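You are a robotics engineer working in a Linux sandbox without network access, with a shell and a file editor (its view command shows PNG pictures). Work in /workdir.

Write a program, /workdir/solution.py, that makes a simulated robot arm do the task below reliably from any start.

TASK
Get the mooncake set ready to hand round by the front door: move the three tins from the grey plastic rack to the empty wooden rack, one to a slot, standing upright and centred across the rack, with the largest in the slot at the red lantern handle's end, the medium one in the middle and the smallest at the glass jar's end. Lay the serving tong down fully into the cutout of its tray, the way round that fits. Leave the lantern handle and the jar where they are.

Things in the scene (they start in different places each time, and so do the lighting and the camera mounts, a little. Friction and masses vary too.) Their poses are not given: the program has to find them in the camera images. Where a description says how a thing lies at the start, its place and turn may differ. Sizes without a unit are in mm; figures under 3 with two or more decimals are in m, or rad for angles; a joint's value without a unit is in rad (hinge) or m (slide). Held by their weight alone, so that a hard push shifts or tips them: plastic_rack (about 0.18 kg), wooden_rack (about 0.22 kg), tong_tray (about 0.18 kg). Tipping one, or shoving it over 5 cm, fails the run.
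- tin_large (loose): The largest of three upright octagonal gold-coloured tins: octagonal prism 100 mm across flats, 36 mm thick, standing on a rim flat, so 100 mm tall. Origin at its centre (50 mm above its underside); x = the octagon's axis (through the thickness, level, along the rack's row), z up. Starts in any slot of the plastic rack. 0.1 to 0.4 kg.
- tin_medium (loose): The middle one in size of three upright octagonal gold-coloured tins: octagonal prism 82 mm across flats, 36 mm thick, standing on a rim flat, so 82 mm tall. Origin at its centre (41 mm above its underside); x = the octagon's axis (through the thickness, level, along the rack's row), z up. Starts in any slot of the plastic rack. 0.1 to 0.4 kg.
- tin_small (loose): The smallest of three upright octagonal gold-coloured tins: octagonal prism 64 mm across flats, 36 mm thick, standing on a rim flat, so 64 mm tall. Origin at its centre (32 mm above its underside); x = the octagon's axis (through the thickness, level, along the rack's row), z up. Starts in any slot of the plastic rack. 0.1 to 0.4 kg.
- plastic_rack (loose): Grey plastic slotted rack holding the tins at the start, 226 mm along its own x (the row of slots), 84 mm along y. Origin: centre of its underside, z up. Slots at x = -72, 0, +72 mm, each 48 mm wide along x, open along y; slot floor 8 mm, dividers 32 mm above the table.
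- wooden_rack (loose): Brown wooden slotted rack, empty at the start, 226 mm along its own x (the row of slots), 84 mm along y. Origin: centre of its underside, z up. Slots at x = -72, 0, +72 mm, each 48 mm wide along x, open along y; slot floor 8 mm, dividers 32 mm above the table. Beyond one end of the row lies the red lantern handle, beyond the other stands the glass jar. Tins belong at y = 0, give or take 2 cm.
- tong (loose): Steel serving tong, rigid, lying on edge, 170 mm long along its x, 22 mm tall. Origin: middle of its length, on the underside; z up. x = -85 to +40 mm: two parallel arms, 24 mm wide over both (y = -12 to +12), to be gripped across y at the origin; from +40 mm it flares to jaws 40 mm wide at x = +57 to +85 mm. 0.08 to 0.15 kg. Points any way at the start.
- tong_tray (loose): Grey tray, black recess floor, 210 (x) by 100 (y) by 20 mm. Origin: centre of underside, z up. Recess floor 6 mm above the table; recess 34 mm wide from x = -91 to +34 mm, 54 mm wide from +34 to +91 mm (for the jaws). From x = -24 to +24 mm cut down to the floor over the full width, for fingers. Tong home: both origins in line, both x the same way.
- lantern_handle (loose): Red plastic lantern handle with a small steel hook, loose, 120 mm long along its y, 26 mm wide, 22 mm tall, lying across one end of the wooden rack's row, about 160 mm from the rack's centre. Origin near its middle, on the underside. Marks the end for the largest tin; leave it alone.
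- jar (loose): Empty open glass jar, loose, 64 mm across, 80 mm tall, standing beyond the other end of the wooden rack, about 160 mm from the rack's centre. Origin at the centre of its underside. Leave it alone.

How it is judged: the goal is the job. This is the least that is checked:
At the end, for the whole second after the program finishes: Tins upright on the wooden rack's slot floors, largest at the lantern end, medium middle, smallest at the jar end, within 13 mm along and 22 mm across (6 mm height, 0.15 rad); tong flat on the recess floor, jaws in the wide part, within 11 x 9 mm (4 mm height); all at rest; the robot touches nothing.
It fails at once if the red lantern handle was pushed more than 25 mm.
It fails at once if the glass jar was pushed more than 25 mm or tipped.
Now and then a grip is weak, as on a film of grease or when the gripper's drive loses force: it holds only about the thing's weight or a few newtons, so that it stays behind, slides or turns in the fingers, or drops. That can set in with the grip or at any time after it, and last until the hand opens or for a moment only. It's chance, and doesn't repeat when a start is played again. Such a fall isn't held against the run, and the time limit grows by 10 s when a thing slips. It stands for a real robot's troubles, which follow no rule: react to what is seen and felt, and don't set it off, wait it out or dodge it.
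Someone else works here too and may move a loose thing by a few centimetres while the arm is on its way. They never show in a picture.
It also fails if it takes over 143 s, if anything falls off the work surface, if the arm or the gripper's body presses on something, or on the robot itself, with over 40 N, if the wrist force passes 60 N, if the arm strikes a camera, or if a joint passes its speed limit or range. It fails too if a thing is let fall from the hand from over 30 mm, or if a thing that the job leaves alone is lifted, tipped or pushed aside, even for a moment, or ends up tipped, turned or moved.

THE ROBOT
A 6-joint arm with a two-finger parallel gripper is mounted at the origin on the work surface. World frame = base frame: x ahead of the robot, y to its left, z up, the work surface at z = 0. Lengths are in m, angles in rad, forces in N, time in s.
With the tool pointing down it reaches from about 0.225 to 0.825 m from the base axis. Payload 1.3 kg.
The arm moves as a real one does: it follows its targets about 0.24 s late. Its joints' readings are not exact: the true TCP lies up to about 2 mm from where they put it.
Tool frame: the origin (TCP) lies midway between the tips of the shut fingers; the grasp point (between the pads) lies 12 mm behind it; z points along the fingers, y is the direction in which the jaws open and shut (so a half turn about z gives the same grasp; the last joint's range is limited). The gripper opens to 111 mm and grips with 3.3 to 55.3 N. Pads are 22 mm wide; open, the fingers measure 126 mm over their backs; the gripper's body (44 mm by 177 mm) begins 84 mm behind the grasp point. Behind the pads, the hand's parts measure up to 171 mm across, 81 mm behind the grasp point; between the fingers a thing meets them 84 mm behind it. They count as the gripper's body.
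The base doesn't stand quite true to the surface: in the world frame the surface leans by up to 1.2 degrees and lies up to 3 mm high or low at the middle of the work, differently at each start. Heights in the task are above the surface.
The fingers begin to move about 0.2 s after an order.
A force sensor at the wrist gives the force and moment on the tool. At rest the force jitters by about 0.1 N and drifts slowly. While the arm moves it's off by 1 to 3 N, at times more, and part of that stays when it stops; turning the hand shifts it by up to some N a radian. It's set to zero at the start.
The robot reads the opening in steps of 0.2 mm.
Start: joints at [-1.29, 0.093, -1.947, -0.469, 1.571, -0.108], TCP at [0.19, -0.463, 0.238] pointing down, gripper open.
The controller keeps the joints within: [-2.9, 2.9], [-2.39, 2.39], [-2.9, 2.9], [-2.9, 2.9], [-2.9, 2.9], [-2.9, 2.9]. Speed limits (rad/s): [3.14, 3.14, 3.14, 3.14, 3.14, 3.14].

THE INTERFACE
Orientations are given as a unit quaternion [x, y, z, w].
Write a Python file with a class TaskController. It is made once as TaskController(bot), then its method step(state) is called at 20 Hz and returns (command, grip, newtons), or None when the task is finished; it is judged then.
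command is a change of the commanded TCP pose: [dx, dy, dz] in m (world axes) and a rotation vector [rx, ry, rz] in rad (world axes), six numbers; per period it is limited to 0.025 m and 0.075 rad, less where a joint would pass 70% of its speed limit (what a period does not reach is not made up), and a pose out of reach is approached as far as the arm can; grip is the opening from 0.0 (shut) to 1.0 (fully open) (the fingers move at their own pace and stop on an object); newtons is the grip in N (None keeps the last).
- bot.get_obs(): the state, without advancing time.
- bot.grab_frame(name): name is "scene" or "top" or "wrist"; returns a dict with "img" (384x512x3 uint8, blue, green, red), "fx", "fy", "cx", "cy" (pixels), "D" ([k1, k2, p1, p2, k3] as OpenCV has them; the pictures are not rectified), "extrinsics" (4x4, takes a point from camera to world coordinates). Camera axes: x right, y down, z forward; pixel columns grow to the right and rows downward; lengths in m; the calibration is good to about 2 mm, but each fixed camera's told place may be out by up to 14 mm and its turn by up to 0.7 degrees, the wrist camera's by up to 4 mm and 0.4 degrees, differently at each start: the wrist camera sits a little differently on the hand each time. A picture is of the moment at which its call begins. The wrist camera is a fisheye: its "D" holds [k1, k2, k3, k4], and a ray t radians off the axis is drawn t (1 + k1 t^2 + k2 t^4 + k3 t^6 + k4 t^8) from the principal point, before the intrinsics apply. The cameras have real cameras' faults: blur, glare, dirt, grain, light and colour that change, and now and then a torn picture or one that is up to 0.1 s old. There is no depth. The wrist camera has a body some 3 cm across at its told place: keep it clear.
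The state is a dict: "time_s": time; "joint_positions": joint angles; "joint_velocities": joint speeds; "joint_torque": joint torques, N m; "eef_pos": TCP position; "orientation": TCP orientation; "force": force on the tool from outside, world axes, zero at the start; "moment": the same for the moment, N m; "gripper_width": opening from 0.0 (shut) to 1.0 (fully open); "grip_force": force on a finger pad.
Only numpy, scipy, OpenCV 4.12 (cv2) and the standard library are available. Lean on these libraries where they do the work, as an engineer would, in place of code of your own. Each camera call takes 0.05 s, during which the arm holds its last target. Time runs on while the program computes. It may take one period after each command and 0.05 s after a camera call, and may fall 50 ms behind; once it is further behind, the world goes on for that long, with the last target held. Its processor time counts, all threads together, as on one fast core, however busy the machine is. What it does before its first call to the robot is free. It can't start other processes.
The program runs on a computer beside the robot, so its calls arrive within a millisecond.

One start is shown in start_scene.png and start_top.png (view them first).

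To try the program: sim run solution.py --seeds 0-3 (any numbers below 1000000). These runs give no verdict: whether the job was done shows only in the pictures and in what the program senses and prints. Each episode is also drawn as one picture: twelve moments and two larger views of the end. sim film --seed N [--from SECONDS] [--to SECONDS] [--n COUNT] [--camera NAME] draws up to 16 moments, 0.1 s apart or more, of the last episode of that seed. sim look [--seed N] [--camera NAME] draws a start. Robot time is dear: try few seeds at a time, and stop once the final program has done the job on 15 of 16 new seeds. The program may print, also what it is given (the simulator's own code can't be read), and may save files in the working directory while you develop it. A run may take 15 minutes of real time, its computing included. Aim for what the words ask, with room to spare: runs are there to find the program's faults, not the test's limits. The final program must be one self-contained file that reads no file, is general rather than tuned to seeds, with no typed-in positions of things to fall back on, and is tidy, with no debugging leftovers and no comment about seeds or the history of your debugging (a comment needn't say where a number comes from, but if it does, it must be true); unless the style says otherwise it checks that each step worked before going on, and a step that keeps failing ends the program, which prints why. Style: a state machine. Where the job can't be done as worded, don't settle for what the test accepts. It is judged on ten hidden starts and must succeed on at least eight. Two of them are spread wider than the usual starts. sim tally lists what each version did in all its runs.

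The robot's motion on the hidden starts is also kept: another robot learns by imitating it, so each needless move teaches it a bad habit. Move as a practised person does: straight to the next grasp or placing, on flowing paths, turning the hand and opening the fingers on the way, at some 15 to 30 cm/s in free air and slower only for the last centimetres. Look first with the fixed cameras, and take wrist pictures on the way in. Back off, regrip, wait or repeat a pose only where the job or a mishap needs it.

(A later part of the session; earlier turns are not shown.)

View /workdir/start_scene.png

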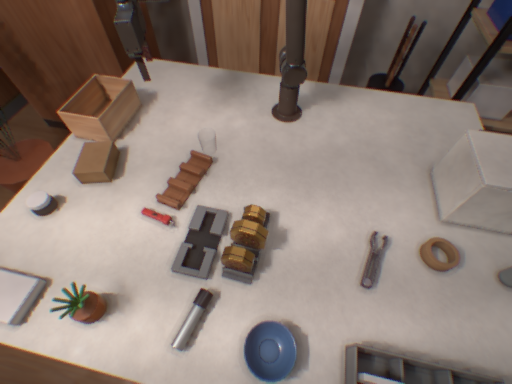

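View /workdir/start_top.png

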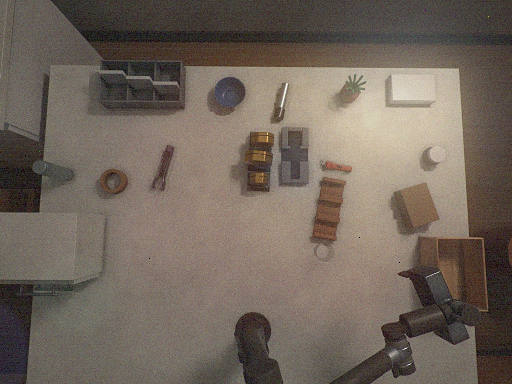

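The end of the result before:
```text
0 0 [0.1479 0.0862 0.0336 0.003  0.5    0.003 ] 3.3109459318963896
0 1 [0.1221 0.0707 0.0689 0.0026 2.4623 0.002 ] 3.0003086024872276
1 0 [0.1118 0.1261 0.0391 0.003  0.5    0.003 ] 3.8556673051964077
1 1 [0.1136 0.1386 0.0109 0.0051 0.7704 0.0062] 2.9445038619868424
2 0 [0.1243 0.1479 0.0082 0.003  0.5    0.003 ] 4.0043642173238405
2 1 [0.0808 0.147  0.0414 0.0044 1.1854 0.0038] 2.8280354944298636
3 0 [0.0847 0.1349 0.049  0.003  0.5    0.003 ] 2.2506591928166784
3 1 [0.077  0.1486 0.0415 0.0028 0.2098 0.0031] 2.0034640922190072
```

```bash
cd /workdir; cat > dev/t10.py <<'E'
from lib import *
A=[f for s in (2,3,4,5,6) for f in fits(s)]
D=[(mkview(f),f['T'],f['hand']) for f in A if f['name']==TONG and f['state'] in('REACH','CHECK') and f['q']>.24][::2]
H=[(mkview(f),f['tool']@f['held'],f['hand']) for f in A if f['name']==TONG and f['state']=='CARRY'][2::4]
D+=H
def mk(p):
    dx,dd,bx,bw,bz,tooth,t,f0,f1,h,tt=p
    parts = [prism(polygon(dd, 12, x=dx), 0, h), box(bx-bw/2, bx+bw/2, -12+t, 12-t, bz-2, bz+2)]
    for s in (1, -1):
        flare = [(f0, s * (12-t)), (f1, s * (20-t)), (f1, s * 20), (f0, s * 12)][::s]
        parts += [box(-85, f0, s * (12-t), s * 12, 0, h), prism(flare, 0, h), box(f1, 85, s * (20-t), s * 20, 0, h), box(85-tt,85,s*tooth,s*(20-t),0,h)]
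    return Model(parts, 3 * MM)
def sc(p):
    m=mk(p); return np.mean([refine(v,m,T,o,resting(.004))[1] for v,T,o in D])
p=np.array([-75,20,26,4,11,10,3,40,57,22,3.]); print(len(D),sc(p))
for it in range(2):
  for k,st in ((4,3),(2,1),(0,.5),(1,1),(3,.7),(5,1.5),(6,.3),(7,1),(8,1),(10,.5)):
    c=[(sc(p+np.eye(11)[k]*d*st),d*st) for d in (-2,-1,0,1,2)]; p[k]+=max(c)[1]; print(k,np.round([x[0] for x in c],3))
print(p,sc(p))
m=mk(p); ims=[]
for v,T,o in (D[::len(D)//9+1]):
    f=[f for f in A if f['cam'] is v.camera][0]
    T=refine(v,m,T,o,resting(.004))[0]; u=int(v.project(T[:3,3])[0])
    im=draw(f['frame']['img'],v,[(m,T)],3,o); u=np.clip(u,70,440); ims.append(im[:1050,3*u-190:3*u+190])
cv2.imwrite('pics/a.png',grid(ims[::2],5))
E
python3 dev/t10.py
cat > dev/t11.py <<'E'
from lib import *
for s in (3,4,5,6):
  A=fits(s)
  for n in list(TIN_SIZE)+[TONG]:
    R=[]
    for f in A:
        if f['state']=='CARRY' and f['name']==n:
            T=f['tool']@f['held']; ax=f['tool'][:3,[2,0,1]]
            U,q=refine(mkview(f),MODELS[n],T,f['hand'],(.01,.01,.001,.01,0,.15),ax)
            R.append(np.r_[(U-T)[:3,3]@f['tool'][:3,:3]*1000,np.degrees(rotvec_between(T,U)@f['tool'][:3,:3])[1:],q])
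    print(s,n.ljust(11),np.median(R,0).round(2),np.std(R,0).round(2))
E
python3 dev/t11.py
```

View /workdir/pics/a.png

```text
32 0.30828075372551633
4 [0.309 0.311 0.308 0.306 0.307]
2 [0.307 0.31  0.311 0.306 0.303]
0 [0.311 0.311 0.311 0.31  0.309]
1 [0.302 0.307 0.311 0.314 0.317]
3 [0.316 0.316 0.317 0.316 0.315]
5 [0.305 0.306 0.317 0.309 0.305]
6 [0.289 0.307 0.317 0.311 0.294]
7 [0.312 0.315 0.317 0.314 0.31 ]
8 [0.312 0.315 0.317 0.317 0.315]
10 [0.311 0.316 0.317 0.315 0.311]
4 [0.314 0.317 0.317 0.315 0.313]
2 [0.315 0.316 0.317 0.315 0.312]
0 [0.316 0.316 0.317 0.318 0.317]
1 [0.311 0.314 0.318 0.317 0.318]
3 [0.319 0.318 0.318 0.317 0.316]
5 [0.308 0.309 0.319 0.311 0.308]
6 [0.289 0.309 0.319 0.315 0.299]
7 [0.315 0.316 0.319 0.316 0.312]
8 [0.315 0.317 0.319 0.317 0.314]
10 [0.313 0.319 0.319 0.316 0.312]
[-75.5  24.   26.    2.6   8.   10.    3.   40.   58.   22.    2.5] 0.3188917886870845
3 large tin   [ 0.18 -0.19 -2.44  0.09 -0.22  0.35] [0.15 0.14 0.28 0.09 0.05 0.01]
3 medium tin  [ 0.56 -0.37 -2.24 -0.05 -0.18  0.37] [0.18 0.02 0.33 0.13 0.04 0.02]
3 small tin   [ 0.12 -0.66 -1.25 -0.06  0.09  0.32] [0.21 0.07 0.38 0.49 0.03 0.02]
3 tong        [ 0.61 -0.31 -0.76  0.81  0.23  0.35] [0.33 0.25 0.45 1.06 0.15 0.11]
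4 large tin   [ 0.07 -0.73  0.28 -0.02  0.15  0.37] [0.18 0.02 0.26 0.16 0.04 0.01]
4 medium tin  [ 0.32 -0.84 -0.33 -0.18  0.1   0.4 ] [0.24 0.04 0.18 0.44 0.06 0.03]
4 small tin   [ 0.2  -0.91  0.26 -0.21  0.31  0.35] [0.4  0.07 0.49 0.32 0.03 0.02]
4 tong        [ 0.84 -0.56 -1.03 -0.05  0.03  0.37] [0.31 0.42 0.86 0.4  0.15 0.13]
5 large tin   [ 0.16 -0.46 -1.42  0.37 -0.22  0.37] [0.01 0.02 0.02 0.03 0.01 0.01]
5 medium tin  [-0.51 -0.64 -0.46  1.04  0.12  0.37] [0.18 0.07 0.2  0.24 0.03 0.02]
5 small tin   [-0.87 -0.74 -0.15  1.73  0.23  0.36] [0.23 0.08 0.26 0.14 0.02 0.01]
5 tong        [ 0.96 -0.6  -2.58  0.13 -0.1   0.31] [0.63 0.12 0.56 0.77 0.08 0.01]
6 large tin   [ 0.39 -0.63 -0.08 -0.96 -0.07  0.35] [0.17 0.06 0.3  0.15 0.05 0.02]
6 medium tin  [ 0.42 -0.72 -1.58 -0.76 -0.03  0.37] [0.29 0.03 0.65 0.53 0.06 0.08]
6 small tin   [ 0.34 -0.78 -0.81 -0.9   0.09  0.33] [0.36 0.08 0.52 0.59 0.07 0.02]
6 tong        [-0.63 -0.58 -1.23  1.31 -0.15  0.35] [0.15 0.06 0.46 0.33 0.06 0.02]
```

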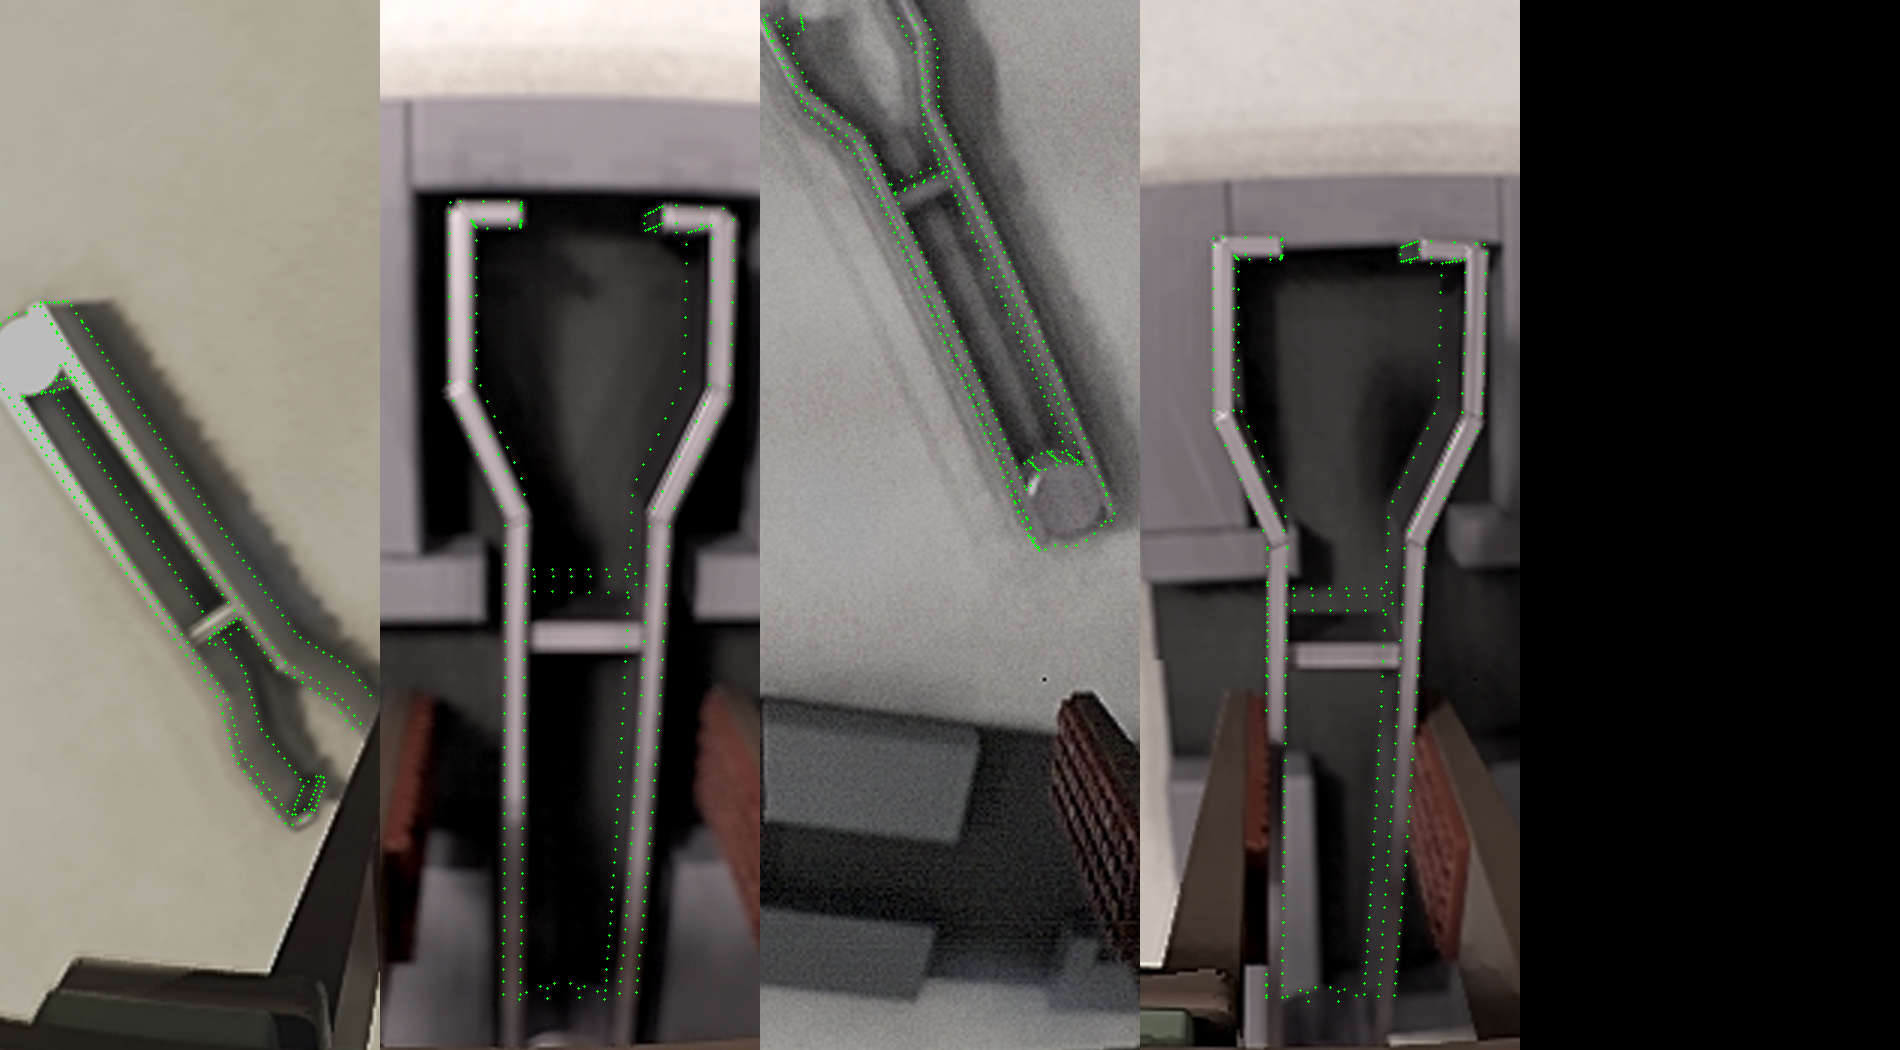

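```bash
cd /workdir; sed -i 's/p=np.array(\[-75,20,26,4,11,10,3,40,57,22,3.\])/p=np.array([-75.5,21,22.5,4,19,10,3,40,57,22,3.])/; s/for k,st in ((4,3),(2,1),(0,.5),(1,1),(3,.7),(5,1.5),(6,.3),(7,1),(8,1),(10,.5))/for k,st in ((4,1),(2,.6),(3,.7))/' dev/t10.py; python3 dev/t10.py
python3 - <<'E'
import sys; sys.path.insert(0,'dev')
from ed import sub
sub('a_geom','''    parts = [prism(polygon(20, 12, x=-75), 0, 22), box(24, 28, -9, 9, 4, 18)]''','''    parts = [prism(polygon(21, 12, x=-75.5), 0, 22), box(21, 25, -9, 9, 16, 20)]''',
'''box(57, 85, s * 17, s * 20, 0, 22)]''','''box(57, 85, s * 17, s * 20, 0, 22),
                  box(82, 85, s * 10, s * 17, 0, 22)]''',
'''    """One finger in the tool frame, as it is when the gripper is shut."""''','''    """One finger in the tool frame with the gripper shut, as measured in wrist pictures."""''',
'''    return Model([box(-10.1, 10.1, s * 0.8, s * 4, -53, -2.8), prism(blade, -10.2, 10.2)[..., [2, 0, 1]]], 2 * MM)''',
'''    parts = [box(-10.1, 10.1, s * 0.8, s * 4, -53, -2.8), prism(blade, -10.2, 10.2)[..., [2, 0, 1]]]
    return Model([part + (0, 0.6 * MM, 0) for part in parts], 2 * MM)''',
"self.points, self.tangents, self.convex = p[keep], t[keep], convex[keep]","self.points, self.tangents = p[keep], t[keep]",
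'''        convex = ~beside[0] & ~beside[1]
        keep = convex | (beside[0] ^ beside[1]) & beside[2]''','''        keep = ~beside[0] & ~beside[1] | (beside[0] ^ beside[1]) & beside[2]     # an outer edge, or an inner one''',
"from dataclasses import dataclass","from dataclasses import dataclass, replace",
'''def unit(v):''','''def half_turned(T):
    return T @ level(0, 0, 0, np.pi)


def tilt_of(T):
    return np.arccos(np.clip(T[2, 2], -1, 1))


def tin_symmetries(T):
    """The same tin, with each of its eight flats in turn as the top."""
    return [T @ pose(rotvec=(k * np.pi / 4, 0, 0)) for k in range(8)]


def in_slot(rack, slot, tin):
    return rack @ pose((slot * SLOT_PITCH, 0, SLOT_FLOOR + TIN_SIZE[tin] / 2))


def unit(v):''')
sub('b_vision','''def resting(height):
    """The freedom of a thing that rests on a surface whose height is known to within `height`."""
    return 20 * MM, 20 * MM, height, 0.0, 0.0, 0.2


def best_fit(view, model, T, others, reach, turn, height, count=3):
    fits = [refine(view, model, guess, others, resting(height))''','''def resting(height, tilt=0.0):
    """The freedom of a thing at rest, whose height and tilt may be out by so much."""
    return 20 * MM, 20 * MM, height, tilt, tilt, 0.2


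def best_fit(view, model, T, others, reach, turn, freedom, count):
    fits = [refine(view, model, guess, others, freedom)''',
'''    def visible(self,''','''    def hidden(self, points, others):
        """Which points lie outside the picture, or behind one of the other solids."""
        hidden = (np.abs(self.project(points) - self.size / 2) > self.size / 2 - 4).any(1)
        for other, T in others:
            inverse = np.linalg.inv(T)
            hidden |= other.blocks(apply(inverse, self.eye), apply(inverse, points), grow=1 * MM)
        return hidden

    def visible(self,''',
'''        keep = (np.abs(self.project(points) - self.size / 2) < self.size / 2 - 4).all(1)
        for other, T_other in others:
            inverse = np.linalg.inv(T_other)
            keep &= ~other.blocks(apply(inverse, self.eye), apply(inverse, points), grow=1 * MM)
''','''        keep = ~self.hidden(points, others)
''')
sub('c_coarse','''def half_turned(T):
    return T @ level(0, 0, 0, np.pi)


def in_slot(rack, slot, tin):
    return rack @ pose((slot * SLOT_PITCH, 0, SLOT_FLOOR + TIN_SIZE[tin] / 2))


''','',"15 * MM, 0.1, 0.0, 1)","15 * MM, 0.1, resting(0.0), 1)","21 * MM, 0.1, 0.0, 1)","21 * MM, 0.1, resting(0.0), 1)",
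'''    return known, missing
''','''    return known, missing


# ---------------------------------------------------------------- finding a thing that has fallen

def gold_spot(view, others, near):
    """The middle of the likeliest tin-sized patch of gold that the other solids do not explain, or None."""
    height = 35 * MM
    gold = np.maximum(cue_maps(view, height)["gold"] - 0.35, 0)
    cells = np.nonzero(gold)
    gold[cells] *= ~view.hidden(np.c_[MAP_X[cells], MAP_Y[cells], np.full(len(cells[0]), height)], others)
    gold = cv2.morphologyEx(gold, cv2.MORPH_OPEN, np.ones((3, 3))) * IN_REACH
    amount = cv2.blur(gold, (15, 15))
    best = np.unravel_index((amount / (1 + np.hypot(MAP_X - near[0], MAP_Y - near[1]) / 0.15)).argmax(), gold.shape)
    if amount[best] < 0.04:
        return None
    gold *= np.hypot(MAP_X - MAP_X[best], MAP_Y - MAP_Y[best]) < 0.08
    return np.array([(gold * MAP_X).sum(), (gold * MAP_Y).sum(), gold.sum() * height]) / gold.sum()


def fit_best_of(view, model, guesses, others, reach, turn):
    """The best fit, free to tilt, from many rough guesses."""
    fits = sorted((best_fit(view, model, T, others, reach, turn, resting(10 * MM, 0.05), 1) for T in guesses),
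                  key=lambda fit: -fit[1])[:6]
    for _ in range(3):
        fits = [refine(view, model, T, others, resting(10 * MM, 0.15)) for T, _ in fits]
    return max(fits, key=lambda fit: fit[1])


def fit_fallen_tin(view, name, spot, table, others):
    """A tin on the line of sight to a spot: upright, leaning or flat, on the table or on something low."""
    guesses = []
    for lean, headings in ((0, 6), (0.4, 12), (0.8, 12), (1.2, 12), (np.pi / 2, 2)):
        for raised in (3 * MM, 22 * MM):
            height = table + raised + (TIN_SIZE[name] * np.cos(lean) + TIN_THICKNESS * np.sin(lean)) / 2
            x, y, z = view.eye + (spot - view.eye) * (height - view.eye[2]) / (spot[2] - view.eye[2])
            guesses += [level(x, y, z, k * np.pi / 6) @ pose(rotvec=(0, lean, 0)) for k in range(headings)]
    T, agreement = fit_best_of(view, MODELS[name], guesses, others, 24 * MM, 0.2)
    return max(tin_symmetries(T), key=lambda option: option[2, 2]), agreement


def fit_fallen_tong(view, near, table, others):
    guesses = [level(*near[:2], table + raised, k * np.pi / 6) for raised in (3 * MM, 18 * MM) for k in range(12)]
    return fit_best_of(view, MODELS[TONG], guesses, others, 69 * MM, 0.24)
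''')
s=open('parts/d_arm.py').read()
a=s.index("def base_angle"); b=s.index("def coordinates")
s=s[:a]+'''def base_angle(c):
    wrist = c[:2] - TOOL_LENGTH * tool_pose(c)[:2, 2]
    return np.arctan2(wrist[1], wrist[0]) - np.arcsin(min(SHOULDER_OFFSET / np.linalg.norm(wrist), 1))


def attainable(c):
    """Whether the last joint has the range for these coordinates, and a leaning hand keeps the wrist high and in reach."""
    T = level(0, 0, 0, -base_angle(c)) @ tool_pose(c)
    last_joint = abs(c[3] - base_angle(c))
    if np.hypot(c[4], c[5]) < 0.3:
        return last_joint < LAST_JOINT_LIMIT - 0.04
    link = unit(np.array([-T[2, 2], 0, T[0, 2]]))
    x, _, z = T[:3, 3] - TOOL_LENGTH * T[:3, 2] - WRIST_LINK * link
    return last_joint < LAST_JOINT_LIMIT - 0.5 and z > 0.165 and 0.22 < np.hypot(x, z - SHOULDER_HEIGHT) < 0.95 * ARM_LENGTH


'''+s[b:]
open('parts/d_arm.py','w').write(s)
sub('d_arm',"SHOULDER_OFFSET, TOOL_LENGTH = 53.7 * MM, 223.9 * MM\n","# The arm's dimensions, fitted to its joint and TCP readings.\nSHOULDER_HEIGHT, SHOULDER_OFFSET, ARM_LENGTH, WRIST_LINK, TOOL_LENGTH = 0.2061, 0.0537, 0.7479, 0.1582, 0.2239\n",
"DELAY, LAG, TRIM_TIME = 0.15, 0.125, 0.3","DELAY, LAG, TRIM_TIME = 0.14, 0.135, 0.3",
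'''        self.time = state["time_s"]
        self.read(state)
        self.reference''','''        self.time = state["time_s"]
        self.read(state)
        self.forces = deque(maxlen=9)
        self.reference''',
'''        if trimming:
''','''        self.forces.append(self.force)
        if trimming:
''',
'''    def halt(self, height=None):
        self.velocity[:] = 0
        if height is not None:
            self.reference[2] = height
''','''    def push(self):
        """How the force on the hand has changed within the last few readings."""
        return self.forces[-1] - np.median(list(self.forces)[:5], axis=0)

    def halt(self):
        """Stops where the hand is now, taking back the commands that it has not yet followed."""
        self.velocity[:] = 0
        self.reference = self.actual.copy()
        self.forces.clear()
''',
'''    return np.array(fingers + body + [(95, -11, -150), (45, 0, -150), (-45, 0, -150)]) * MM''','''    wrist = [(x, y, z) for x, y in ((50, 0), (-50, 0), (0, 50), (0, -50)) for z in (-140, -185, -230)]
    return np.array(fingers + body + wrist + [(95, -11, -150)]) * MM''',
"the fingers, the hand's body and the wrist camera,","the fingers, the hand's body, the wrist and its camera,",
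'''    def __init__(self, poses):
        self.poses = poses
        self.heights = {}
        self.plane = np.zeros(3)
''','''    def __init__(self, poses, clutter):
        self.poses, self.clutter = poses, clutter
        self.heights = {}
        self.plane = np.zeros(3)
''',
'''    def measure_table(self, key, xy, height):
        """Fits the table's plane again, and moves the things not yet seen from close by with it."""
        self.heights[key] = (1, xy[0] - 0.5, xy[1], height)
        rows = np.array(list(self.heights.values())) / (1.5 * MM)
        prior = np.diag(1 / np.array([3 * MM, 0.01, 0.01]) ** 2)
        before = {name: self.table(T[:2, 3]) for name, T in self.poses.items()}
        self.plane = np.linalg.solve(rows[:, :3].T @ rows[:, :3] + prior, rows[:, :3].T @ rows[:, 3])
        for name, T in self.poses.items():
            if name not in self.heights:
                self.poses[name] = nudged(T, (self.table(T[:2, 3]) - before[name]) * UP)
''','''    def measure_table(self, name):
        """Fits the table's plane again, with the height of a rack or the tray that was seen from close by."""
        x, y, z = self.poses[name][:3, 3]
        self.heights[name] = (1, x - 0.5, y, z)
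        rows = np.array(list(self.heights.values())) / (1.5 * MM)
        prior = np.diag(1 / np.array([3 * MM, 0.01, 0.01]) ** 2)
        self.plane = np.linalg.solve(rows[:, :3].T @ rows[:, :3] + prior, rows[:, :3].T @ rows[:, 3])

    def move(self, name, T):
        """Puts a thing where it was seen, and with it a rack's tins, or a tin's plastic rack and neighbours."""
        old = self.poses[name]
        if name == WOOD:
            self.poses.update({tin: T @ np.linalg.inv(old) @ self.poses[tin] for tin in self.tins_in(WOOD)})
        elif name in self.tins_in(PLASTIC):
            shift = (T - old)[:3, 3]
            self.poses.update({other: nudged(self.poses[other], shift) for other in [PLASTIC, *self.tins_in(PLASTIC)]})
        self.poses[name] = T

    def open_spot(self, name, near):
        """A place on the bare table, near by, with room to work on a thing."""
        taken = self.clutter.copy()
        for other, T in self.poses.items():
            if other != name:
                taken |= footprint(other, T, 0)
        room = cv2.distanceTransform((~taken).astype(np.uint8), cv2.DIST_L2, 3) * CELL
        merit = 5 * np.minimum(room, 0.15) - np.hypot(MAP_X - near[0], MAP_Y - near[1]) - AWKWARDNESS
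        cell = np.unravel_index((merit - 10 * (np.abs(np.hypot(MAP_X, MAP_Y) - 0.48) > 0.15)).argmax(), room.shape)
        xy = MAP_X[cell], MAP_Y[cell]
        return np.array([*xy, self.table(xy)])
''',
'''    def __init__(self, model, T):
        self.model, self.T = model, T
        self.fits = deque(maxlen=5)
        self.agreement = 0.0
        self.misses = 0

    def add(self, T, agreement):
''','''    def __init__(self, model, T):
        self.model, self.T = model, T
        self.fits = deque(maxlen=5)
        self.agreement = 0.0
        self.misses = 0

    def add(self, T, agreement):
        if agreement < MIN_AGREEMENT:
            self.misses += 1
            return
''',
'''        return self.misses < 3 and sum(near) >= 2
''','''        return self.misses < 3 and sum(near) >= 2

    def follow(self, view, others, tilt=0.0):
        """Takes in a picture of a thing at rest, searching round about unless it is plainly still where it was."""
        freedom = resting(8 * MM, tilt)
        fits = [refine(view, self.model, self.T, others, freedom)]
        if not self.steady() or fits[0][1] < max(0.85 * self.agreement, SURE_AGREEMENT):
            fits.append(best_fit(view, self.model, self.T, others, 54 * MM, 0.3, freedom, 3))
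        self.add(*max(fits, key=lambda fit: fit[1]))

    def follow_in_hand(self, view, tool, hand):
        """Takes in a picture of a thing in the fingers, where it can slide and turn only in the pads' plane."""
        axes = tool[:3, [2, 0, 1]]
        freedom = (10 * MM, 10 * MM, 0.5 * MM, 0.005, 0.0, 0.15)
        T = tool @ self.T
        fits = [refine(view, self.model, T, hand, freedom, axes)]
        if fits[0][1] < max(0.85 * self.agreement, SURE_AGREEMENT):
            for depth in (0, 20 * MM):
                for guess in search(view, self.model, nudged(T, depth * axes[:, 0]), hand, 15 * MM, 0.4, 2, axes):
                    found, agreement = refine(view, self.model, guess, hand, freedom, axes)
                    fits.append((found, agreement - 0.04))
        T, agreement = max(fits, key=lambda fit: fit[1])
        self.add(np.linalg.inv(tool) @ T, agreement if agreement > 0.2 else 0.0)
''',
"Whether the newest picture and one of the two before it agree with the estimate.","Whether two of the last three pictures agree with the estimate.",
"class Track:","MIN_AGREEMENT, SURE_AGREEMENT = 0.15, 0.27\n\n\nclass Track:")
E
cat > parts/e_plan.py <<'E'

# ---------------------------------------------------------------- deciding what to do

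TONG_WIDTH, TONG_OPENING, TIN_OPENING = 24 * MM, 50 * MM, 58 * MM
HOME_SLOT = {"large tin": 1, "medium tin": 0, "small tin": -1}


@dataclass
class Job:
    """One pick and place."""
    name: str
    start: np.ndarray       # the thing's pose
    grasp: np.ndarray       # the tool's pose in the thing's frame
    width: float            # what the fingers close on
    opening: float          # how far they open to go round it
    support: str            # what the thing goes into, or None for the bare table
    place: np.ndarray       # its pose in the support's frame, or else the world's

    def destination(self, world):
        return world.poses[self.support] @ self.place if self.support else self.place


def home(name):
    """What a thing goes into, and its pose there."""
    if name == TONG:
        return TRAY, pose((0, 0, TRAY_FLOOR))
    return WOOD, in_slot(np.eye(4), HOME_SLOT[name], name)


def is_home(world, name, T):
    support, place = home(name)
    error = np.linalg.inv(world.poses[support] @ place) @ T
    x, y, z = np.abs(error[:3, 3])
    if name == TONG:
        return x < 8 * MM and y < 7 * MM and z < 7 * MM and abs(yaw_of(error)) < 0.1 and tilt_of(T) < 0.06
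    return x < 10 * MM and y < 14 * MM and z < 7 * MM and tilt_of(T) < 0.1


def effort(world, job, yaw):
    """How far the hand must turn for a job, with a heavy charge for what is in its way; infinite if it can't be done."""
    path = np.array([coordinates(T @ job.grasp) for T in (job.start, job.destination(world))])
    if not all(map(attainable, path)):
        return np.inf
    margins = {name: (15 if name in (JAR, HANDLE) else 3) * MM for name in world.poses if name != job.name}
    blocked = world.clear_heights(path[:1], hand_points(job.opening), margins)[0] > path[0, 2] + 3 * MM
    return abs(path[0, 3] - yaw) + abs(path[1, 3] - path[0, 3]) + 100 * blocked


def tong_jobs(world):
    """Straight to the tray; or, where the last joint can't turn so far in one go, turned on the table first."""
    T = world.poses[TONG]
    direct = [Job(TONG, T, level(0, 0, 4 * MM, turn) @ POINTING_DOWN, TONG_WIDTH, TONG_OPENING, *home(TONG))
              for turn in (0, np.pi)]
    yield direct
    spot = world.open_spot(TONG, T[:2, 3])
    across = np.arctan2(spot[1], spot[0]) + np.pi
    yield [replace(job, support=None, place=level(*spot, across + turn)) for job in direct for turn in (-0.7, 0.7)]


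def tin_jobs(world, name):
    """By its faces to its slot. A tin that lies flat is first stood up, or moved to where there is room for that."""
    T, size = world.poses[name], TIN_SIZE[name]
    if abs(T[2, 0]) < np.sin(0.85):
        support, place = home(name)
        leaning = abs(T[2, 0]) > 0.15
        grasps = [level(0, 0, max(3 * MM, size / 2 - 42 * MM) + raised, turn) @ POINTING_DOWN
                  for raised in (0, 10 * MM) for turn in (np.pi / 2, -np.pi / 2)]
        for pair in (grasps[:2], grasps[2:]):
            yield [Job(name, T, grasp, TIN_THICKNESS, TIN_OPENING + 14 * MM * leaning, support, way)
                   for grasp in pair for way in (place, half_turned(place))]
        return
    starts = tin_symmetries(T if T[2, 0] > 0 else half_turned(T))
    spot = world.open_spot(name, T[:2, 3])
    opening = min(size + 24 * MM, GRIPPER_SPAN)
    slanted = pose((5 * MM, 0, 0), (0, np.pi / 4, 0)) @ pose((0, 0, -12 * MM))
    yield [Job(name, start, slanted @ level(0, 0, 0, turn) @ POINTING_DOWN, size, opening, None,
               level(*(spot + size / 2 * UP), k * np.pi / 4))
           for start in starts for turn in (0, np.pi) for k in range(8)]
    from_above = pose((-5 * MM, 0, 0), (0, np.pi / 2, 0)) @ POINTING_DOWN
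    yield [Job(name, start, from_above, size, opening, None,
               level(*(spot + TIN_THICKNESS / 2 * UP), yaw_of(start @ from_above)) @ pose(rotvec=(0, -np.pi / 2, 0)))
           for start in starts]


def plan(world, name, yaw):
    """The easiest job of the first kind that nothing obstructs, or else the least obstructed; None if there is none."""
    best, least = None, np.inf
    for jobs in tong_jobs(world) if name == TONG else tin_jobs(world, name):
        efforts = [effort(world, job, yaw) for job in jobs]
        if min(efforts) < least - 50:
            best, least = jobs[np.argmin(efforts)], min(efforts)
        if least < 50:
            break
    return best


def tong_has_room(world, tins):
    """Whether the hand clears the tins, at the poses given, when it takes and lays the tong."""
    path = np.array([coordinates(T @ level(0, 0, 4 * MM) @ POINTING_DOWN)
                     for T in (world.poses[TONG], world.poses[TRAY] @ home(TONG)[1])])
    heights = World(tins, None).clear_heights(path, hand_points(TONG_OPENING), dict.fromkeys(tins, 25 * MM))
    return (heights < 22 * MM).all()


def work_order(world, hand):
    """The end slots before the middle one; the tong where the hand has room for it and the way is shortest."""
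    tins = ["large tin", "small tin", "medium tin"]
    poses = world.poses
    orders = []
    for done in range(4):
        places = {tin: in_slot(poses[WOOD], HOME_SLOT[tin], tin) if tin in tins[:done] else poses[tin] for tin in tins}
        order = tins[:done] + [TONG] + tins[done:]
        stops = [hand] + [poses[stop][:2, 3] for name in order for stop in (name, home(name)[0])]
        orders.append((not tong_has_room(world, places), np.linalg.norm(np.diff(stops, axis=0), axis=1).sum(), order))
    return min(orders)[2]

E
rm parts/e_ctrl.py; cat > parts/f_ctrl.py <<'E'

# ---------------------------------------------------------------- the state machine

GRIP_FORCE = 22.0
HEADROOM = 15 * MM
TOUCH, BUMP = 3.5, 10.0


class State(Enum):
    SURVEY = auto()         # find everything with the fixed cameras
    CHOOSE = auto()         # plan the next pick and place
    REACH = auto()          # go to the grasp, looking on the way in
    GRIP = auto()
    CARRY = auto()          # go to the destination, watching it and the grip
    SET_DOWN = auto()       # the last centimetres, until the thing rests
    BACK_OFF = auto()       # lift a thing that has caught on something
    RELEASE = auto()
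    CHECK = auto()          # see, while drawing away, how the thing lies
    FIND = auto()           # look for a thing that is not where it was thought to be
    LEAVE = auto()
    DONE = auto()


class TaskController:
    """Each state's method sets `velocity` and `opening`, and returns the next state, or None to stay."""

    def __init__(self, bot):
        self.bot = bot
        self.handlers = {state: getattr(self, state.name.lower()) for state in State if state is not State.DONE}
        self.state, self.entered, self.fresh = State.SURVEY, 0.0, True
        self.arm = self.world = self.job = None
        self.velocity, self.opening = np.zeros(6), GRIPPER_SPAN
        self.mount_error = np.eye(4)
        self.looked_at = -np.inf
        self.todo = []
        self.failures = {}
        self.start = self.goal = None       # tool coordinates where the present move began, and where it ends
        self.track = self.held = None       # what the hand is heading for, and what it holds, in its own frame
        self.picked_at = None
        self.votes = 0.0                    # evidence that the tong points the other way

    def step(self, reading):
        self.arm = self.arm or Arm(reading)
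        self.arm.update(reading, trimming=self.state not in (State.GRIP, State.RELEASE, State.BACK_OFF))
        while self.state is not State.DONE:
            self.velocity = np.zeros(6)
            fresh, self.fresh = self.fresh, False
            if fresh:
                self.start = self.arm.reference.copy()
            following = self.handlers[self.state](fresh)
            if following is None:
                command = self.arm.command(self.bot.get_obs()["time_s"], self.velocity)
                return command, float(np.clip(self.opening / GRIPPER_SPAN, 0, 1)), GRIP_FORCE
            self.state, self.entered, self.fresh = following, self.arm.time, True
        return None

    @property
    def elapsed(self):
        return self.arm.time - self.entered

    def retry(self, problem, state, limit=4):
        """Goes to `state` to try again, unless this problem keeps coming back."""
        self.failures[problem] = self.failures.get(problem, 0) + 1
        if self.failures[problem] > limit:
            print(f"Giving up: {problem} ({self.failures[problem]} times).")
            return State.DONE
        print(f"{self.arm.time:.1f} s: {problem}.")
        return state

    # ------------------------------------------------------------ looking

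    def fixed_views(self):
        return [View(self.bot.grab_frame(name), fisheye=False) for name in ("top", "scene")]

    def wrist_view(self):
        """A wrist picture, and the parts of the hand that hide things in it."""
        self.arm.read(self.bot.get_obs())
        tool = self.arm.tool
        view = View(self.bot.grab_frame("wrist"), fisheye=True)
        view.camera = tool @ self.mount_error @ np.linalg.inv(tool) @ view.camera
        self.looked_at = self.arm.time
        fingers = [(finger, tool @ pose((0, s * self.arm.opening / 2, 0))) for s, finger in FINGERS.items()]
        return view, fingers + [(HAND_BODY, tool)]

    def calibrate_wrist_camera(self):
        """Finds how the camera sits on the hand from where it sees the open fingers."""
        view, hand = self.wrist_view()
        tool = self.arm.tool
        fingers = Model([apply(np.linalg.inv(tool) @ T, p) for finger, T in hand[:2] for p in finger.prisms], 2 * MM)
        freedom = (3 * MM, 3 * MM, 3 * MM, 0, 0, 0.005)
        T, agreement = max((refine(view, fingers, tool @ pose((x, y, 0)), [], freedom, tool[:3, :3])
                            for x in (-2 * MM, 2 * MM) for y in (-2 * MM, 2 * MM)), key=lambda fit: fit[1])
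        if agreement > 0.18:
            self.mount_error = np.linalg.inv(T) @ tool @ self.mount_error
        return agreement > 0.18

    def in_sight(self, T):
        """Whether a place lies well inside the wrist camera's view."""
        x, y, _ = apply(np.linalg.inv(self.arm.tool), T[:3, 3])
        return -0.08 < x < 0.13 and abs(y) < 0.11

    def picture_due(self, interval=0.15):
        return self.arm.time - self.looked_at > interval - 0.025

    def support_model(self, support):
        """A rack together with the tins that stand in it, which hide much of it."""
        model, to_support = MODELS[support], np.linalg.inv(self.world.poses[support])
        tins = self.world.tins_in(support) if support == WOOD else []
        prisms = [apply(to_support @ self.world.poses[tin], MODELS[tin].prisms[0]) for tin in tins]
        return Model(model.prisms + prisms, model.spacing, model.chroma) if tins else model

    # ------------------------------------------------------------ moving

    def clear_heights(self, path, points):
        """Things next to where the move began have just been seen; the others get a wider berth."""
        margins = {name: (15 if np.linalg.norm(T[:2, 3] - self.start[:2]) < 0.16 and name != JAR else 45) * MM
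                   for name, T in self.world.poses.items()}
        return self.world.clear_heights(path, points, margins) + HEADROOM

    def travel(self, goal, points, lowest, cruise):
        """Heads for a place above the goal, over whatever is in the way, and there down to `lowest` unless it is None."""
        here = self.arm.reference
        error = (goal - here) * (LEVER > 0)
        distance = np.linalg.norm(error * LEVER)
        speed = min(SPEED, stopping_speed(distance))
        if lowest is not None and distance < 12 * MM:
            height = lowest
        else:
            along = np.linspace(0, 1, 2 + int(distance / (12 * MM)))
            needed = self.clear_heights(here + along[:, None] * error, points)
            along *= distance
            glide = min(needed[-1] + 10 * MM + 0.7 * distance, max(here[2], cruise))
            arch = needed + np.minimum(0.4 * (distance - along), 15 * MM) - 0.5 * np.maximum(along - 0.1, 0)
            height = max(glide, arch.max())
            blocked = needed - 4 * MM > here[2] + 0.1 * max(self.arm.velocity[2], 0)
            if blocked.any() and distance > 4 * MM:
                speed = min(speed, stopping_speed(along[blocked.argmax()] - 12 * MM))
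        self.velocity = error / max(distance, 1e-9) * speed
        self.climb_to(height)

    def climb_to(self, height):
        rise = height - self.arm.reference[2]
        self.velocity[2] = min(0.25, stopping_speed(rise, 0.7)) if rise > 0 else -min(0.18, stopping_speed(-rise, 0.35))

    def misalignment(self, goal, radius, lengthwise):
        """How far off the goal the hand is going to be and how far it is now, both seen from above.

        A turn counts at `radius`, and an error along the pads by the share `lengthwise`.
        """
        errors = np.array([self.arm.heading_for, self.arm.actual]) - goal
        along, across = (errors[:, :2] @ level(0, 0, 0, goal[3])[:2, :2]).T
        return np.hypot(lengthwise * along, np.abs(across) + radius * np.abs(errors[:, 3]))

    def load_points(self):
        return np.vstack([hand_points(self.job.width), apply(self.held.T, self.held.model.points[::5])])

    def holding(self):
        return self.arm.opening > self.job.width - 5 * MM

    def lost(self, how):
        self.world.poses[self.job.name] = self.arm.tool @ self.held.T
        return self.retry(f"the {self.job.name} {how}", State.FIND)

    # ------------------------------------------------------------ states

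    def survey(self, fresh):
        if not self.calibrate_wrist_camera():
            return self.retry("the wrist camera does not show the fingers clearly", State.SURVEY, 8)
        views = self.fixed_views()
        (top, scene), missing = survey(views)
        if missing:
            return self.retry(f"the fixed cameras do not show the {missing[0]} clearly", State.SURVEY, 8)
        clutter = cv2.blur(cue_maps(views[0], 0.0)["busy"], (3, 3)) > 0.7
        for name, T in top.items():
            clutter &= ~footprint(name, T, 50 * MM)
        self.world = World({name: nudged(T, (scene[name] - T)[:3, 3] / 2) for name, T in top.items()}, clutter)
        self.todo = work_order(self.world, self.arm.actual[:2])
        return State.CHOOSE

    def choose(self, fresh):
        if not self.todo:
            return State.LEAVE
        self.job = plan(self.world, self.todo[0], self.arm.reference[3])
        if self.job is None:
            return self.retry(f"the arm cannot take the {self.todo[0]} as it lies", State.DONE, 0)
        self.world.poses[self.job.name] = self.job.start
        return State.REACH

    def reach(self, fresh):
        job, arm, world = self.job, self.arm, self.world
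        if fresh:
            self.track, self.votes = Track(MODELS[job.name], job.start), 0.0
            self.goal = coordinates(job.start @ job.grasp)
        if self.in_sight(self.track.T) and self.picture_due() and (arm.reference[2] > self.goal[2] + 12 * MM or not self.track.steady()):
            view, hand = self.wrist_view()
            others = hand + world.solids(without=[job.name])
            self.track.follow(view, others, tilt=0.08 * (tilt_of(job.start) > 0.01))
            if job.name == TONG and len(self.track.fits) < 4:
                other_way, agreement = best_fit(view, MODELS[TONG], half_turned(self.track.T), others, 21 * MM, 0.1, resting(8 * MM), 2)
                self.votes += agreement - self.track.agreement
                if self.votes > 0.1 and self.track.agreement > 0:
                    world.poses[TONG] = other_way
                    return self.retry("the tong points the other way", State.CHOOSE)
            world.move(job.name, self.track.T)
            self.goal = coordinates(self.track.T @ job.grasp, self.goal[3])
        if np.linalg.norm((arm.reference - self.start)[:2]) > 0.03 or self.elapsed > 0.8:
            self.opening = job.opening
        slack = min((job.opening - job.width) / 2, 12 * MM)
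        goal = self.goal.copy()
        sideways = tool_pose(goal)[:3, 1]
        goal[:2] -= sideways[:2] * sideways[2] / (1 - sideways[2] ** 2) * np.clip(arm.reference[2] - goal[2], 0, 45 * MM)
        soon, now = self.misalignment(goal, 0.02, 0.5)
        lowest = None
        if self.track.steady() and soon < 10 * MM and arm.opening > job.opening - 3 * MM:
            rim = apply(self.track.T, self.track.model.corners)[:, 2].max() + 12 * MM
            lowest = goal[2] if max(soon, now - 1.5 * slack + 8 * MM) < 0.6 * slack or arm.reference[2] < rim - 3 * MM else rim
        self.travel(goal, hand_points(job.opening), lowest, cruise=0.11)
        if np.linalg.norm(arm.push()) > BUMP:
            arm.halt()
            return self.retry(f"the hand bumped into something on its way to the {job.name}", State.FIND)
        if lowest == goal[2] and soon < 3.5 * MM and arm.reference[2] < goal[2] + 2 * MM and arm.actual[2] < goal[2] + 8 * MM:
            return State.GRIP
        if self.elapsed > 12 or self.track.misses > 6:
            return self.retry(f"the {job.name} is not where it was expected", State.FIND)

    def grip(self, fresh):
        job, arm, world = self.job, self.arm, self.world
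        self.opening = 0.0
        self.travel(self.goal, None, self.goal[2], cruise=0)
        if arm.opening < job.width - 5 * MM:
            return self.retry(f"the fingers missed the {job.name}", State.FIND)
        if arm.opening < job.width + 3 * MM and arm.squeeze > 0.4 * GRIP_FORCE:
            if job.name in world.tins_in(PLASTIC) and PLASTIC not in world.heights:
                world.measure_table(PLASTIC)
            self.picked_at = world.poses.pop(job.name)
            held = np.linalg.inv(job.grasp)
            held[[0, 2], 3] = (np.linalg.inv(arm.tool) @ self.picked_at)[[0, 2], 3]
            self.held = Track(MODELS[job.name], held)
            return State.CARRY
        if self.elapsed > 1.4:
            return self.retry(f"the fingers have no firm hold of the {job.name}", State.FIND)

    def pose_in_hand(self):
        """The held thing's pose in the tool frame, with its turn and offset ignored where they are only noise."""
        planned, seen = np.linalg.inv(self.job.grasp), self.held.T
        if self.job.width == TIN_THICKNESS:
            seen = max(tin_symmetries(seen), key=lambda T: T[:3, 2] @ planned[:3, 2])
        turn = rotvec_between(planned, seen)[1]
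        shift = (seen - planned)[:3, 3] * (1, 0, 1)
        return nudged(planned, shift, (0, np.clip(turn, -0.45, 0.45) * (abs(turn) > 0.06), 0))

    def carry(self, fresh):
        job, arm, world = self.job, self.arm, self.world
        if fresh:
            self.goal = coordinates(job.destination(world) @ job.grasp)
            self.track = Track(self.support_model(job.support), world.poses[job.support]) if job.support else None
            self.looked_at = arm.time
        if not self.holding():
            return self.lost("slipped out of the fingers")
        arriving = self.track is not None and self.in_sight(job.destination(world))
        if self.picture_due(0.15 if arriving else 0.5):
            view, hand = self.wrist_view()
            self.held.follow_in_hand(view, arm.tool, hand)
            load = arm.tool @ self.held.T
            slid = (self.held.T - np.linalg.inv(job.grasp))[2, 3]
            if slid > 10 * MM and np.linalg.norm((load - self.picked_at)[:3, 3]) < 10 * MM:
                return self.lost("stayed behind")
            if arriving:
                others = world.solids(without=[job.support, *world.tins_in(job.support)])
                self.track.follow(view, hand + others + [(self.held.model, load)])
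                world.move(job.support, self.track.T)
        self.goal = goal = coordinates(job.destination(world) @ np.linalg.inv(self.pose_in_hand()), self.goal[3])
        rim = goal[2] + {TRAY: 14, WOOD: 24, None: 10}[job.support] * MM
        soon, now = self.misalignment(goal, *((85 * MM, 0.8) if job.name == TONG else (40 * MM, 0.3)))
        lowest = None
        if (self.track is None or self.track.steady()) and soon < 10 * MM:
            lowest = rim + 5 * MM
            if max(soon, now) < 3 * MM and arm.reference[2] < rim + 14 * MM:
                return State.SET_DOWN
        self.travel(goal, self.load_points(), lowest, cruise=goal[2] + 60 * MM)
        if self.elapsed > 0.8 and np.linalg.norm(arm.push()) > BUMP:
            arm.halt()
            return self.retry(f"the {job.name} bumped into something", State.BACK_OFF)
        if self.elapsed > 12:
            return self.retry(f"the {job.name} cannot be lined up with its place", State.BACK_OFF, 2)

    def set_down(self, fresh):
        job, arm = self.job, self.arm
        if not self.holding():
            return self.lost("slipped out of the fingers")
        self.travel(self.goal, None, self.goal[2], cruise=0)
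        self.velocity[2] = -min(0.06, 0.016 + stopping_speed(arm.reference[2] - self.goal[2] - 2 * MM, 0.2))
        above = arm.actual[2] - self.goal[2]
        if arm.push()[2] > TOUCH:
            arm.halt()
            self.velocity[:] = 0
            if above > 7 * MM and job.support:
                return self.retry(f"the {job.name} caught on the way down", State.BACK_OFF, 5)
            return State.RELEASE
        if above < -8 * MM:
            arm.halt()
            return State.RELEASE

    def back_off(self, fresh):
        self.climb_to(self.start[2] + 35 * MM)
        if self.elapsed > 0.6:
            return State.CARRY

    def release(self, fresh):
        self.opening = self.job.opening
        if self.arm.opening > self.job.width + 2 * MM:
            return State.CHECK
        if self.elapsed > 1.5:
            return self.retry("the fingers do not open", State.RELEASE, 1)

    def check(self, fresh):
        job, arm, world = self.job, self.arm, self.world
        if fresh:
            world.poses[job.name] = job.destination(world)
            self.track = Track(MODELS[job.name], world.poses[job.name])
            if job.support:
                world.measure_table(job.support)
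        self.climb_to(self.start[2] + 0.08)
        if self.picture_due():
            view, hand = self.wrist_view()
            self.track.follow(view, hand + world.solids(without=[job.name]), tilt=0.03)
        T = self.track.T
        if self.track.steady() and (is_home(world, job.name, T) if job.support else True):
            settled = np.abs(rotvec_between(job.destination(world), T)[:2]).max() < 0.1
            world.poses[job.name] = nudged(T, turn=-rotvec_between(job.destination(world), T) * (1, 1, 0)) if settled else T
            if job.support:
                self.todo.remove(job.name)
            return State.CHOOSE
        if self.elapsed > 0.9:
            return self.retry(f"the {job.name} does not lie as it should", State.FIND)

    def find(self, fresh):
        """Opens the hand, goes above where the thing should be and looks; the fixed cameras say where else to go."""
        name, arm, world = self.job.name, self.arm, self.world
        if fresh:
            self.opening = max(self.job.opening, arm.opening)
            self.goal = arm.actual * (1, 1, 0, 1, 0, 0)
            self.goal[:2] = world.poses[name][:2, 3]
            self.goal[2] = world.table(self.goal) + 0.15
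            self.goal[3] = np.clip(self.goal[3], *(base_angle(self.goal) + np.array([-2.7, 2.7])))
        if arm.opening < self.opening - 5 * MM and self.elapsed < 0.5:
            return None
        self.travel(self.goal, hand_points(self.opening), None, cruise=self.goal[2])
        self.climb_to(max(self.goal[2], self.clear_heights(arm.reference[None], hand_points(self.opening))[0]))
        if self.elapsed < 6 and (self.elapsed < 1 or np.linalg.norm(((arm.actual - self.goal) * LEVER)) > 8 * MM or arm.actual[2] < self.goal[2] - 10 * MM):
            return None
        view, hand = self.wrist_view()
        near, others = world.poses[name][:3, 3], world.solids(without=[name])
        tins = [(MODELS[tin], world.poses[tin]) for tin in TIN_SIZE if tin != name]
        if name == TONG:
            T, agreement = fit_fallen_tong(view, near, world.table(near), hand + tins)
        else:
            spot = gold_spot(view, hand + tins, near)
            T, agreement = (None, 0.0) if spot is None else fit_fallen_tin(view, name, spot, world.table(near), hand + others)
        if agreement > 0.2:
            world.poses[name] = T if tilt_of(T) > 0.05 else level(*T[:3, 3], yaw_of(T))
            if is_home(world, name, T):
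                self.todo.remove(name)
            return State.CHOOSE
        views = self.fixed_views()
        if name == TONG:
            guesses, _ = propose(TONG, views, [world.poses] * 2)
            spots = [T[:3, 3] for T in guesses]
        else:
            spots = [spot for spot in (gold_spot(view, tins, near) for view in views) if spot is not None]
        if spots:
            world.poses[name] = level(*spots[self.failures.get(f"the {name} is not in view", 0) % len(spots)])
        return self.retry(f"the {name} is not in view", State.FIND, 5)

    def leave(self, fresh):
        clear = self.clear_heights(self.arm.actual[None], hand_points(self.arm.opening))[0]
        self.climb_to(clear + 25 * MM)
        if self.arm.actual[2] > clear + 15 * MM:
            return State.DONE
E
python3 - <<'E'
s=open('/workdir/dev/logger.py').read()
a=s.index("    def follow("); b=s.index("    def step(")
s=s[:a]+s[b:]
s=s.replace("class TaskController(_Base):\n    def __init__(s, bot):\n","""_C=[None]
_follow=Track.follow; _fih=Track.follow_in_hand
def _f(track, view, others, *a, **k):
    s=_C[0]; before = track.T; t = _tm.process_time()
    _follow(track, view, others, *a, **k)
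    s.out(('follow', s.state.name, s.job.name, before, track.fits[-1] if track.fits and not track.misses else None, track.agreement, track.T, view.camera, dict(s.world.poses), s.held.T if s.state.name=='CARRY' else None, _tm.process_time()-t, track.model.prisms))
def _g(track, view, tool, hand):
    _fih(track, view, tool, hand); _C[0].out(('hand', track.T, track.agreement, track.misses, view.camera))
Track.follow=_f; Track.follow_in_hand=_g
def _wrap(fn):
    def g(view,*a):
        r=fn(view,*a); _C[0].out(('fallen',fn.__name__,view.camera,r,_C[0].job.name,dict(_C[0].world.poses))); return r
    return g
fit_fallen_tin=_wrap(fit_fallen_tin); fit_fallen_tong=_wrap(fit_fallen_tong)
class TaskController(_Base):
    def __init__(s, bot):
        _C[0]=s
""")
open('/workdir/dev/logger.py','w').write(s)
s=open('/workdir/dev/tr.py').read()
s+="""    if e[0]=='hand': print('      %.2f hand'%t,(e[1][:3,3]*1000).round(1),Rotation.from_matrix(e[1][:3,:3]).apply([0,0,1]).round(2),'q %.2f'%e[2],e[3])
    if e[0]=='fallen': print('      %.2f fallen'%t,show(e[3][0]),e[3][0][2,:3].round(2),'q %.2f'%e[3][1])
"""
open('/workdir/dev/tr.py','w').write(s)
E
cat > dev/t12.py <<'E'
from lib import *
K=pickle.load(open('data/K.pkl','rb'))
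for s,k in K.items():
    w=World(dict(k[0]),np.zeros(MAP_X.shape,bool)); o=work_order(w,np.array([.19,-.46])); j=plan(w,TONG,-1.2)
    room=tong_has_room(w,{t:in_slot(w.poses[WOOD],HOME_SLOT[t],t) if o.index(t)<o.index(TONG) else w.poses[t] for t in TIN_SIZE})
    print(s,o.index(TONG),'' if room else 'NOROOM',j.support or 'TABLE',round(effort(w,j,-1.2),1),[round(effort(w,plan(w,t,-1.5),-1.5),1) for t in TIN_SIZE],end=' | ' if s%2==0 else '\n')
E
python3 dev/t12.py
```

```text
32 0.3128454246683712
4 [0.317 0.314 0.313 0.313 0.315]
2 [0.314 0.313 0.317 0.32  0.32 ]
3 [0.317 0.319 0.32  0.32  0.319]
4 [0.319 0.32  0.32  0.32  0.319]
2 [0.318 0.32  0.32  0.318 0.315]
3 [0.318 0.32  0.32  0.32  0.318]
[-75.5  21.   23.1   4.   16.   10.    3.   40.   57.   22.    3. ] 0.3201588570002015
0 2  tray 3.8 [np.float64(1.0), np.float64(1.0), np.float64(1.0)] | 1 3  tray 2.0 [np.float64(1.1), np.float64(1.1), np.float64(1.1)]
2 3  tray 4.2 [np.float64(0.2), np.float64(0.2), np.float64(0.2)] | 3 3  tray 1.2 [np.float64(1.0), np.float64(1.0), np.float64(1.0)]
4 0  tray 3.2 [np.float64(0.4), np.float64(0.4), np.float64(0.4)] | 5 2  tray 3.9 [np.float64(0.3), np.float64(0.3), np.float64(0.3)]
6 3  tray 5.8 [np.float64(0.4), np.float64(0.5), np.float64(0.4)] | 7 3  tray 1.1 [np.float64(1.2), np.float64(1.2), np.float64(1.2)]
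8 0  tray 2.1 [np.float64(0.2), np.float64(0.2), np.float64(0.2)] | 9 1  tray 1.0 [np.float64(0.6), np.float64(0.6), np.float64(0.6)]
10 3  tray 4.5 [np.float64(0.3), np.float64(0.3), np.float64(0.3)] | 11 1  tray 1.2 [np.float64(0.6), np.float64(0.6), np.float64(0.6)]
12 0  tray 5.6 [np.float64(0.6), np.float64(0.6), np.float64(0.6)] | 13 1  tray 3.9 [np.float64(0.5), np.float64(0.5), np.float64(0.6)]
14 3  tray 4.2 [np.float64(0.1), np.float64(0.1), np.float64(0.1)] | 15 2  tray 1.6 [np.float64(0.2), np.float64(0.3), np.float64(0.2)]
16 0  tray 1.8 [np.float64(0.2), np.float64(0.2), np.float64(0.2)] | 17 0  tray 2.7 [np.float64(0.0), np.float64(0.0), np.float64(0.0)]
18 0  tray 1.3 [np.float64(0.1), np.float64(0.2), np.float64(0.1)] | 19 0  tray 4.3 [np.float64(0.5), np.float64(0.5), np.float64(0.5)]
20 0  tray 2.9 [np.float64(1.0), np.float64(1.0), np.float64(1.0)] | 21 3  tray 3.8 [np.float64(0.2), np.float64(0.2), np.float64(0.2)]
22 2  tray 3.7 [np.float64(0.6), np.float64(0.6), np.float64(0.6)] | 23 3  tray 2.3 [np.float64(0.3), np.float64(0.3), np.float64(0.3)]
24 3  tray 4.3 [np.float64(0.2), np.float64(0.2), np.float64(0.2)] | 25 2  tray 3.6 [np.float64(0.7), np.float64(0.7), np.float64(0.7)]
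26 2  tray 4.9 [np.float64(0.8), np.float64(0.7), np.float64(0.8)] | 27 1  tray 1.3 [np.float64(0.2), np.float64(0.3), np.float64(0.3)]
28 3  tray 2.4 [np.float64(0.6), np.float64(0.6), np.float64(0.6)] | 29 1  tray 1.9 [np.float64(0.9), np.float64(0.9), np.float64(0.9)]
30 0  tray 3.3 [np.float64(0.2), np.float64(0.2), np.float64(0.2)] | 31 3  tray 4.5 [np.float64(0.2), np.float64(0.2), np.float64(0.2)]
32 3  tray 4.4 [np.float64(0.1), np.float64(0.1), np.float64(0.1)] | 33 3  tray 1.0 [np.float64(0.1), np.float64(0.2), np.float64(0.2)]
34 3  tray 2.7 [np.float64(0.5), np.float64(0.5), np.float64(0.5)] | 35 0  tray 4.2 [np.float64(0.8), np.float64(0.8), np.float64(0.8)]
36 0  tray 3.0 [np.float64(0.6), np.float64(0.7), np.float64(0.7)] | 37 1  tray 4.6 [np.float64(0.7), np.float64(0.7), np.float64(0.7)]
38 0  tray 4.0 [np.float64(0.5), np.float64(0.5), np.float64(0.5)] | 39 3  tray 4.5 [np.float64(0.3), np.float64(0.3), np.float64(0.3)]
40 0  tray 3.9 [np.float64(0.1), np.float64(0.1), np.float64(0.1)] | 41 1  tray 2.3 [np.float64(0.6), np.float64(0.5), np.float64(0.6)]
42 2  tray 4.7 [np.float64(0.5), np.float64(0.5), np.float64(0.5)] | 43 2  tray 4.2 [np.float64(1.0), np.float64(1.0), np.float64(1.0)]
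44 3  tray 2.5 [np.float64(0.6), np.float64(0.6), np.float64(0.6)] | 45 0  tray 1.8 [np.float64(0.5), np.float64(0.5), np.float64(0.5)]
46 0  tray 1.5 [np.float64(0.0), np.float64(0.1), np.float64(0.1)] | 47 0  tray 4.7 [np.float64(1.0), np.float64(1.0), np.float64(1.0)]
48 0  tray 1.0 [np.float64(0.1), np.float64(0.1), np.float64(0.1)] | 49 2  TABLE 2.2 [np.float64(0.9), np.float64(0.9), np.float64(0.9)]
50 0  tray 1.2 [np.float64(0.5), np.float64(0.5), np.float64(0.5)] | 51 3  tray 4.5 [np.float64(0.4), np.float64(0.5), np.float64(0.5)]
52 0  tray 4.9 [np.float64(1.1), np.float64(1.1), np.float64(1.1)] | 53 3  tray 2.6 [np.float64(0.3), np.float64(0.3), np.float64(0.3)]
54 0  tray 4.8 [np.float64(0.2), np.float64(0.2), np.float64(0.2)] | 55 3  tray 5.9 [np.float64(1.0), np.float64(1.0), np.float64(1.0)]
56 0  tray 4.0 [np.float64(1.0), np.float64(1.0), np.float64(1.0)] | 57 1  tray 5.9 [np.float64(0.1), np.float64(0.1), np.float64(0.1)]
58 1  tray 3.4 [np.float64(0.3), np.float64(0.3), np.float64(0.3)] | 59 1  tray 1.9 [np.float64(0.6), np.float64(0.6), np.float64(0.6)]
```

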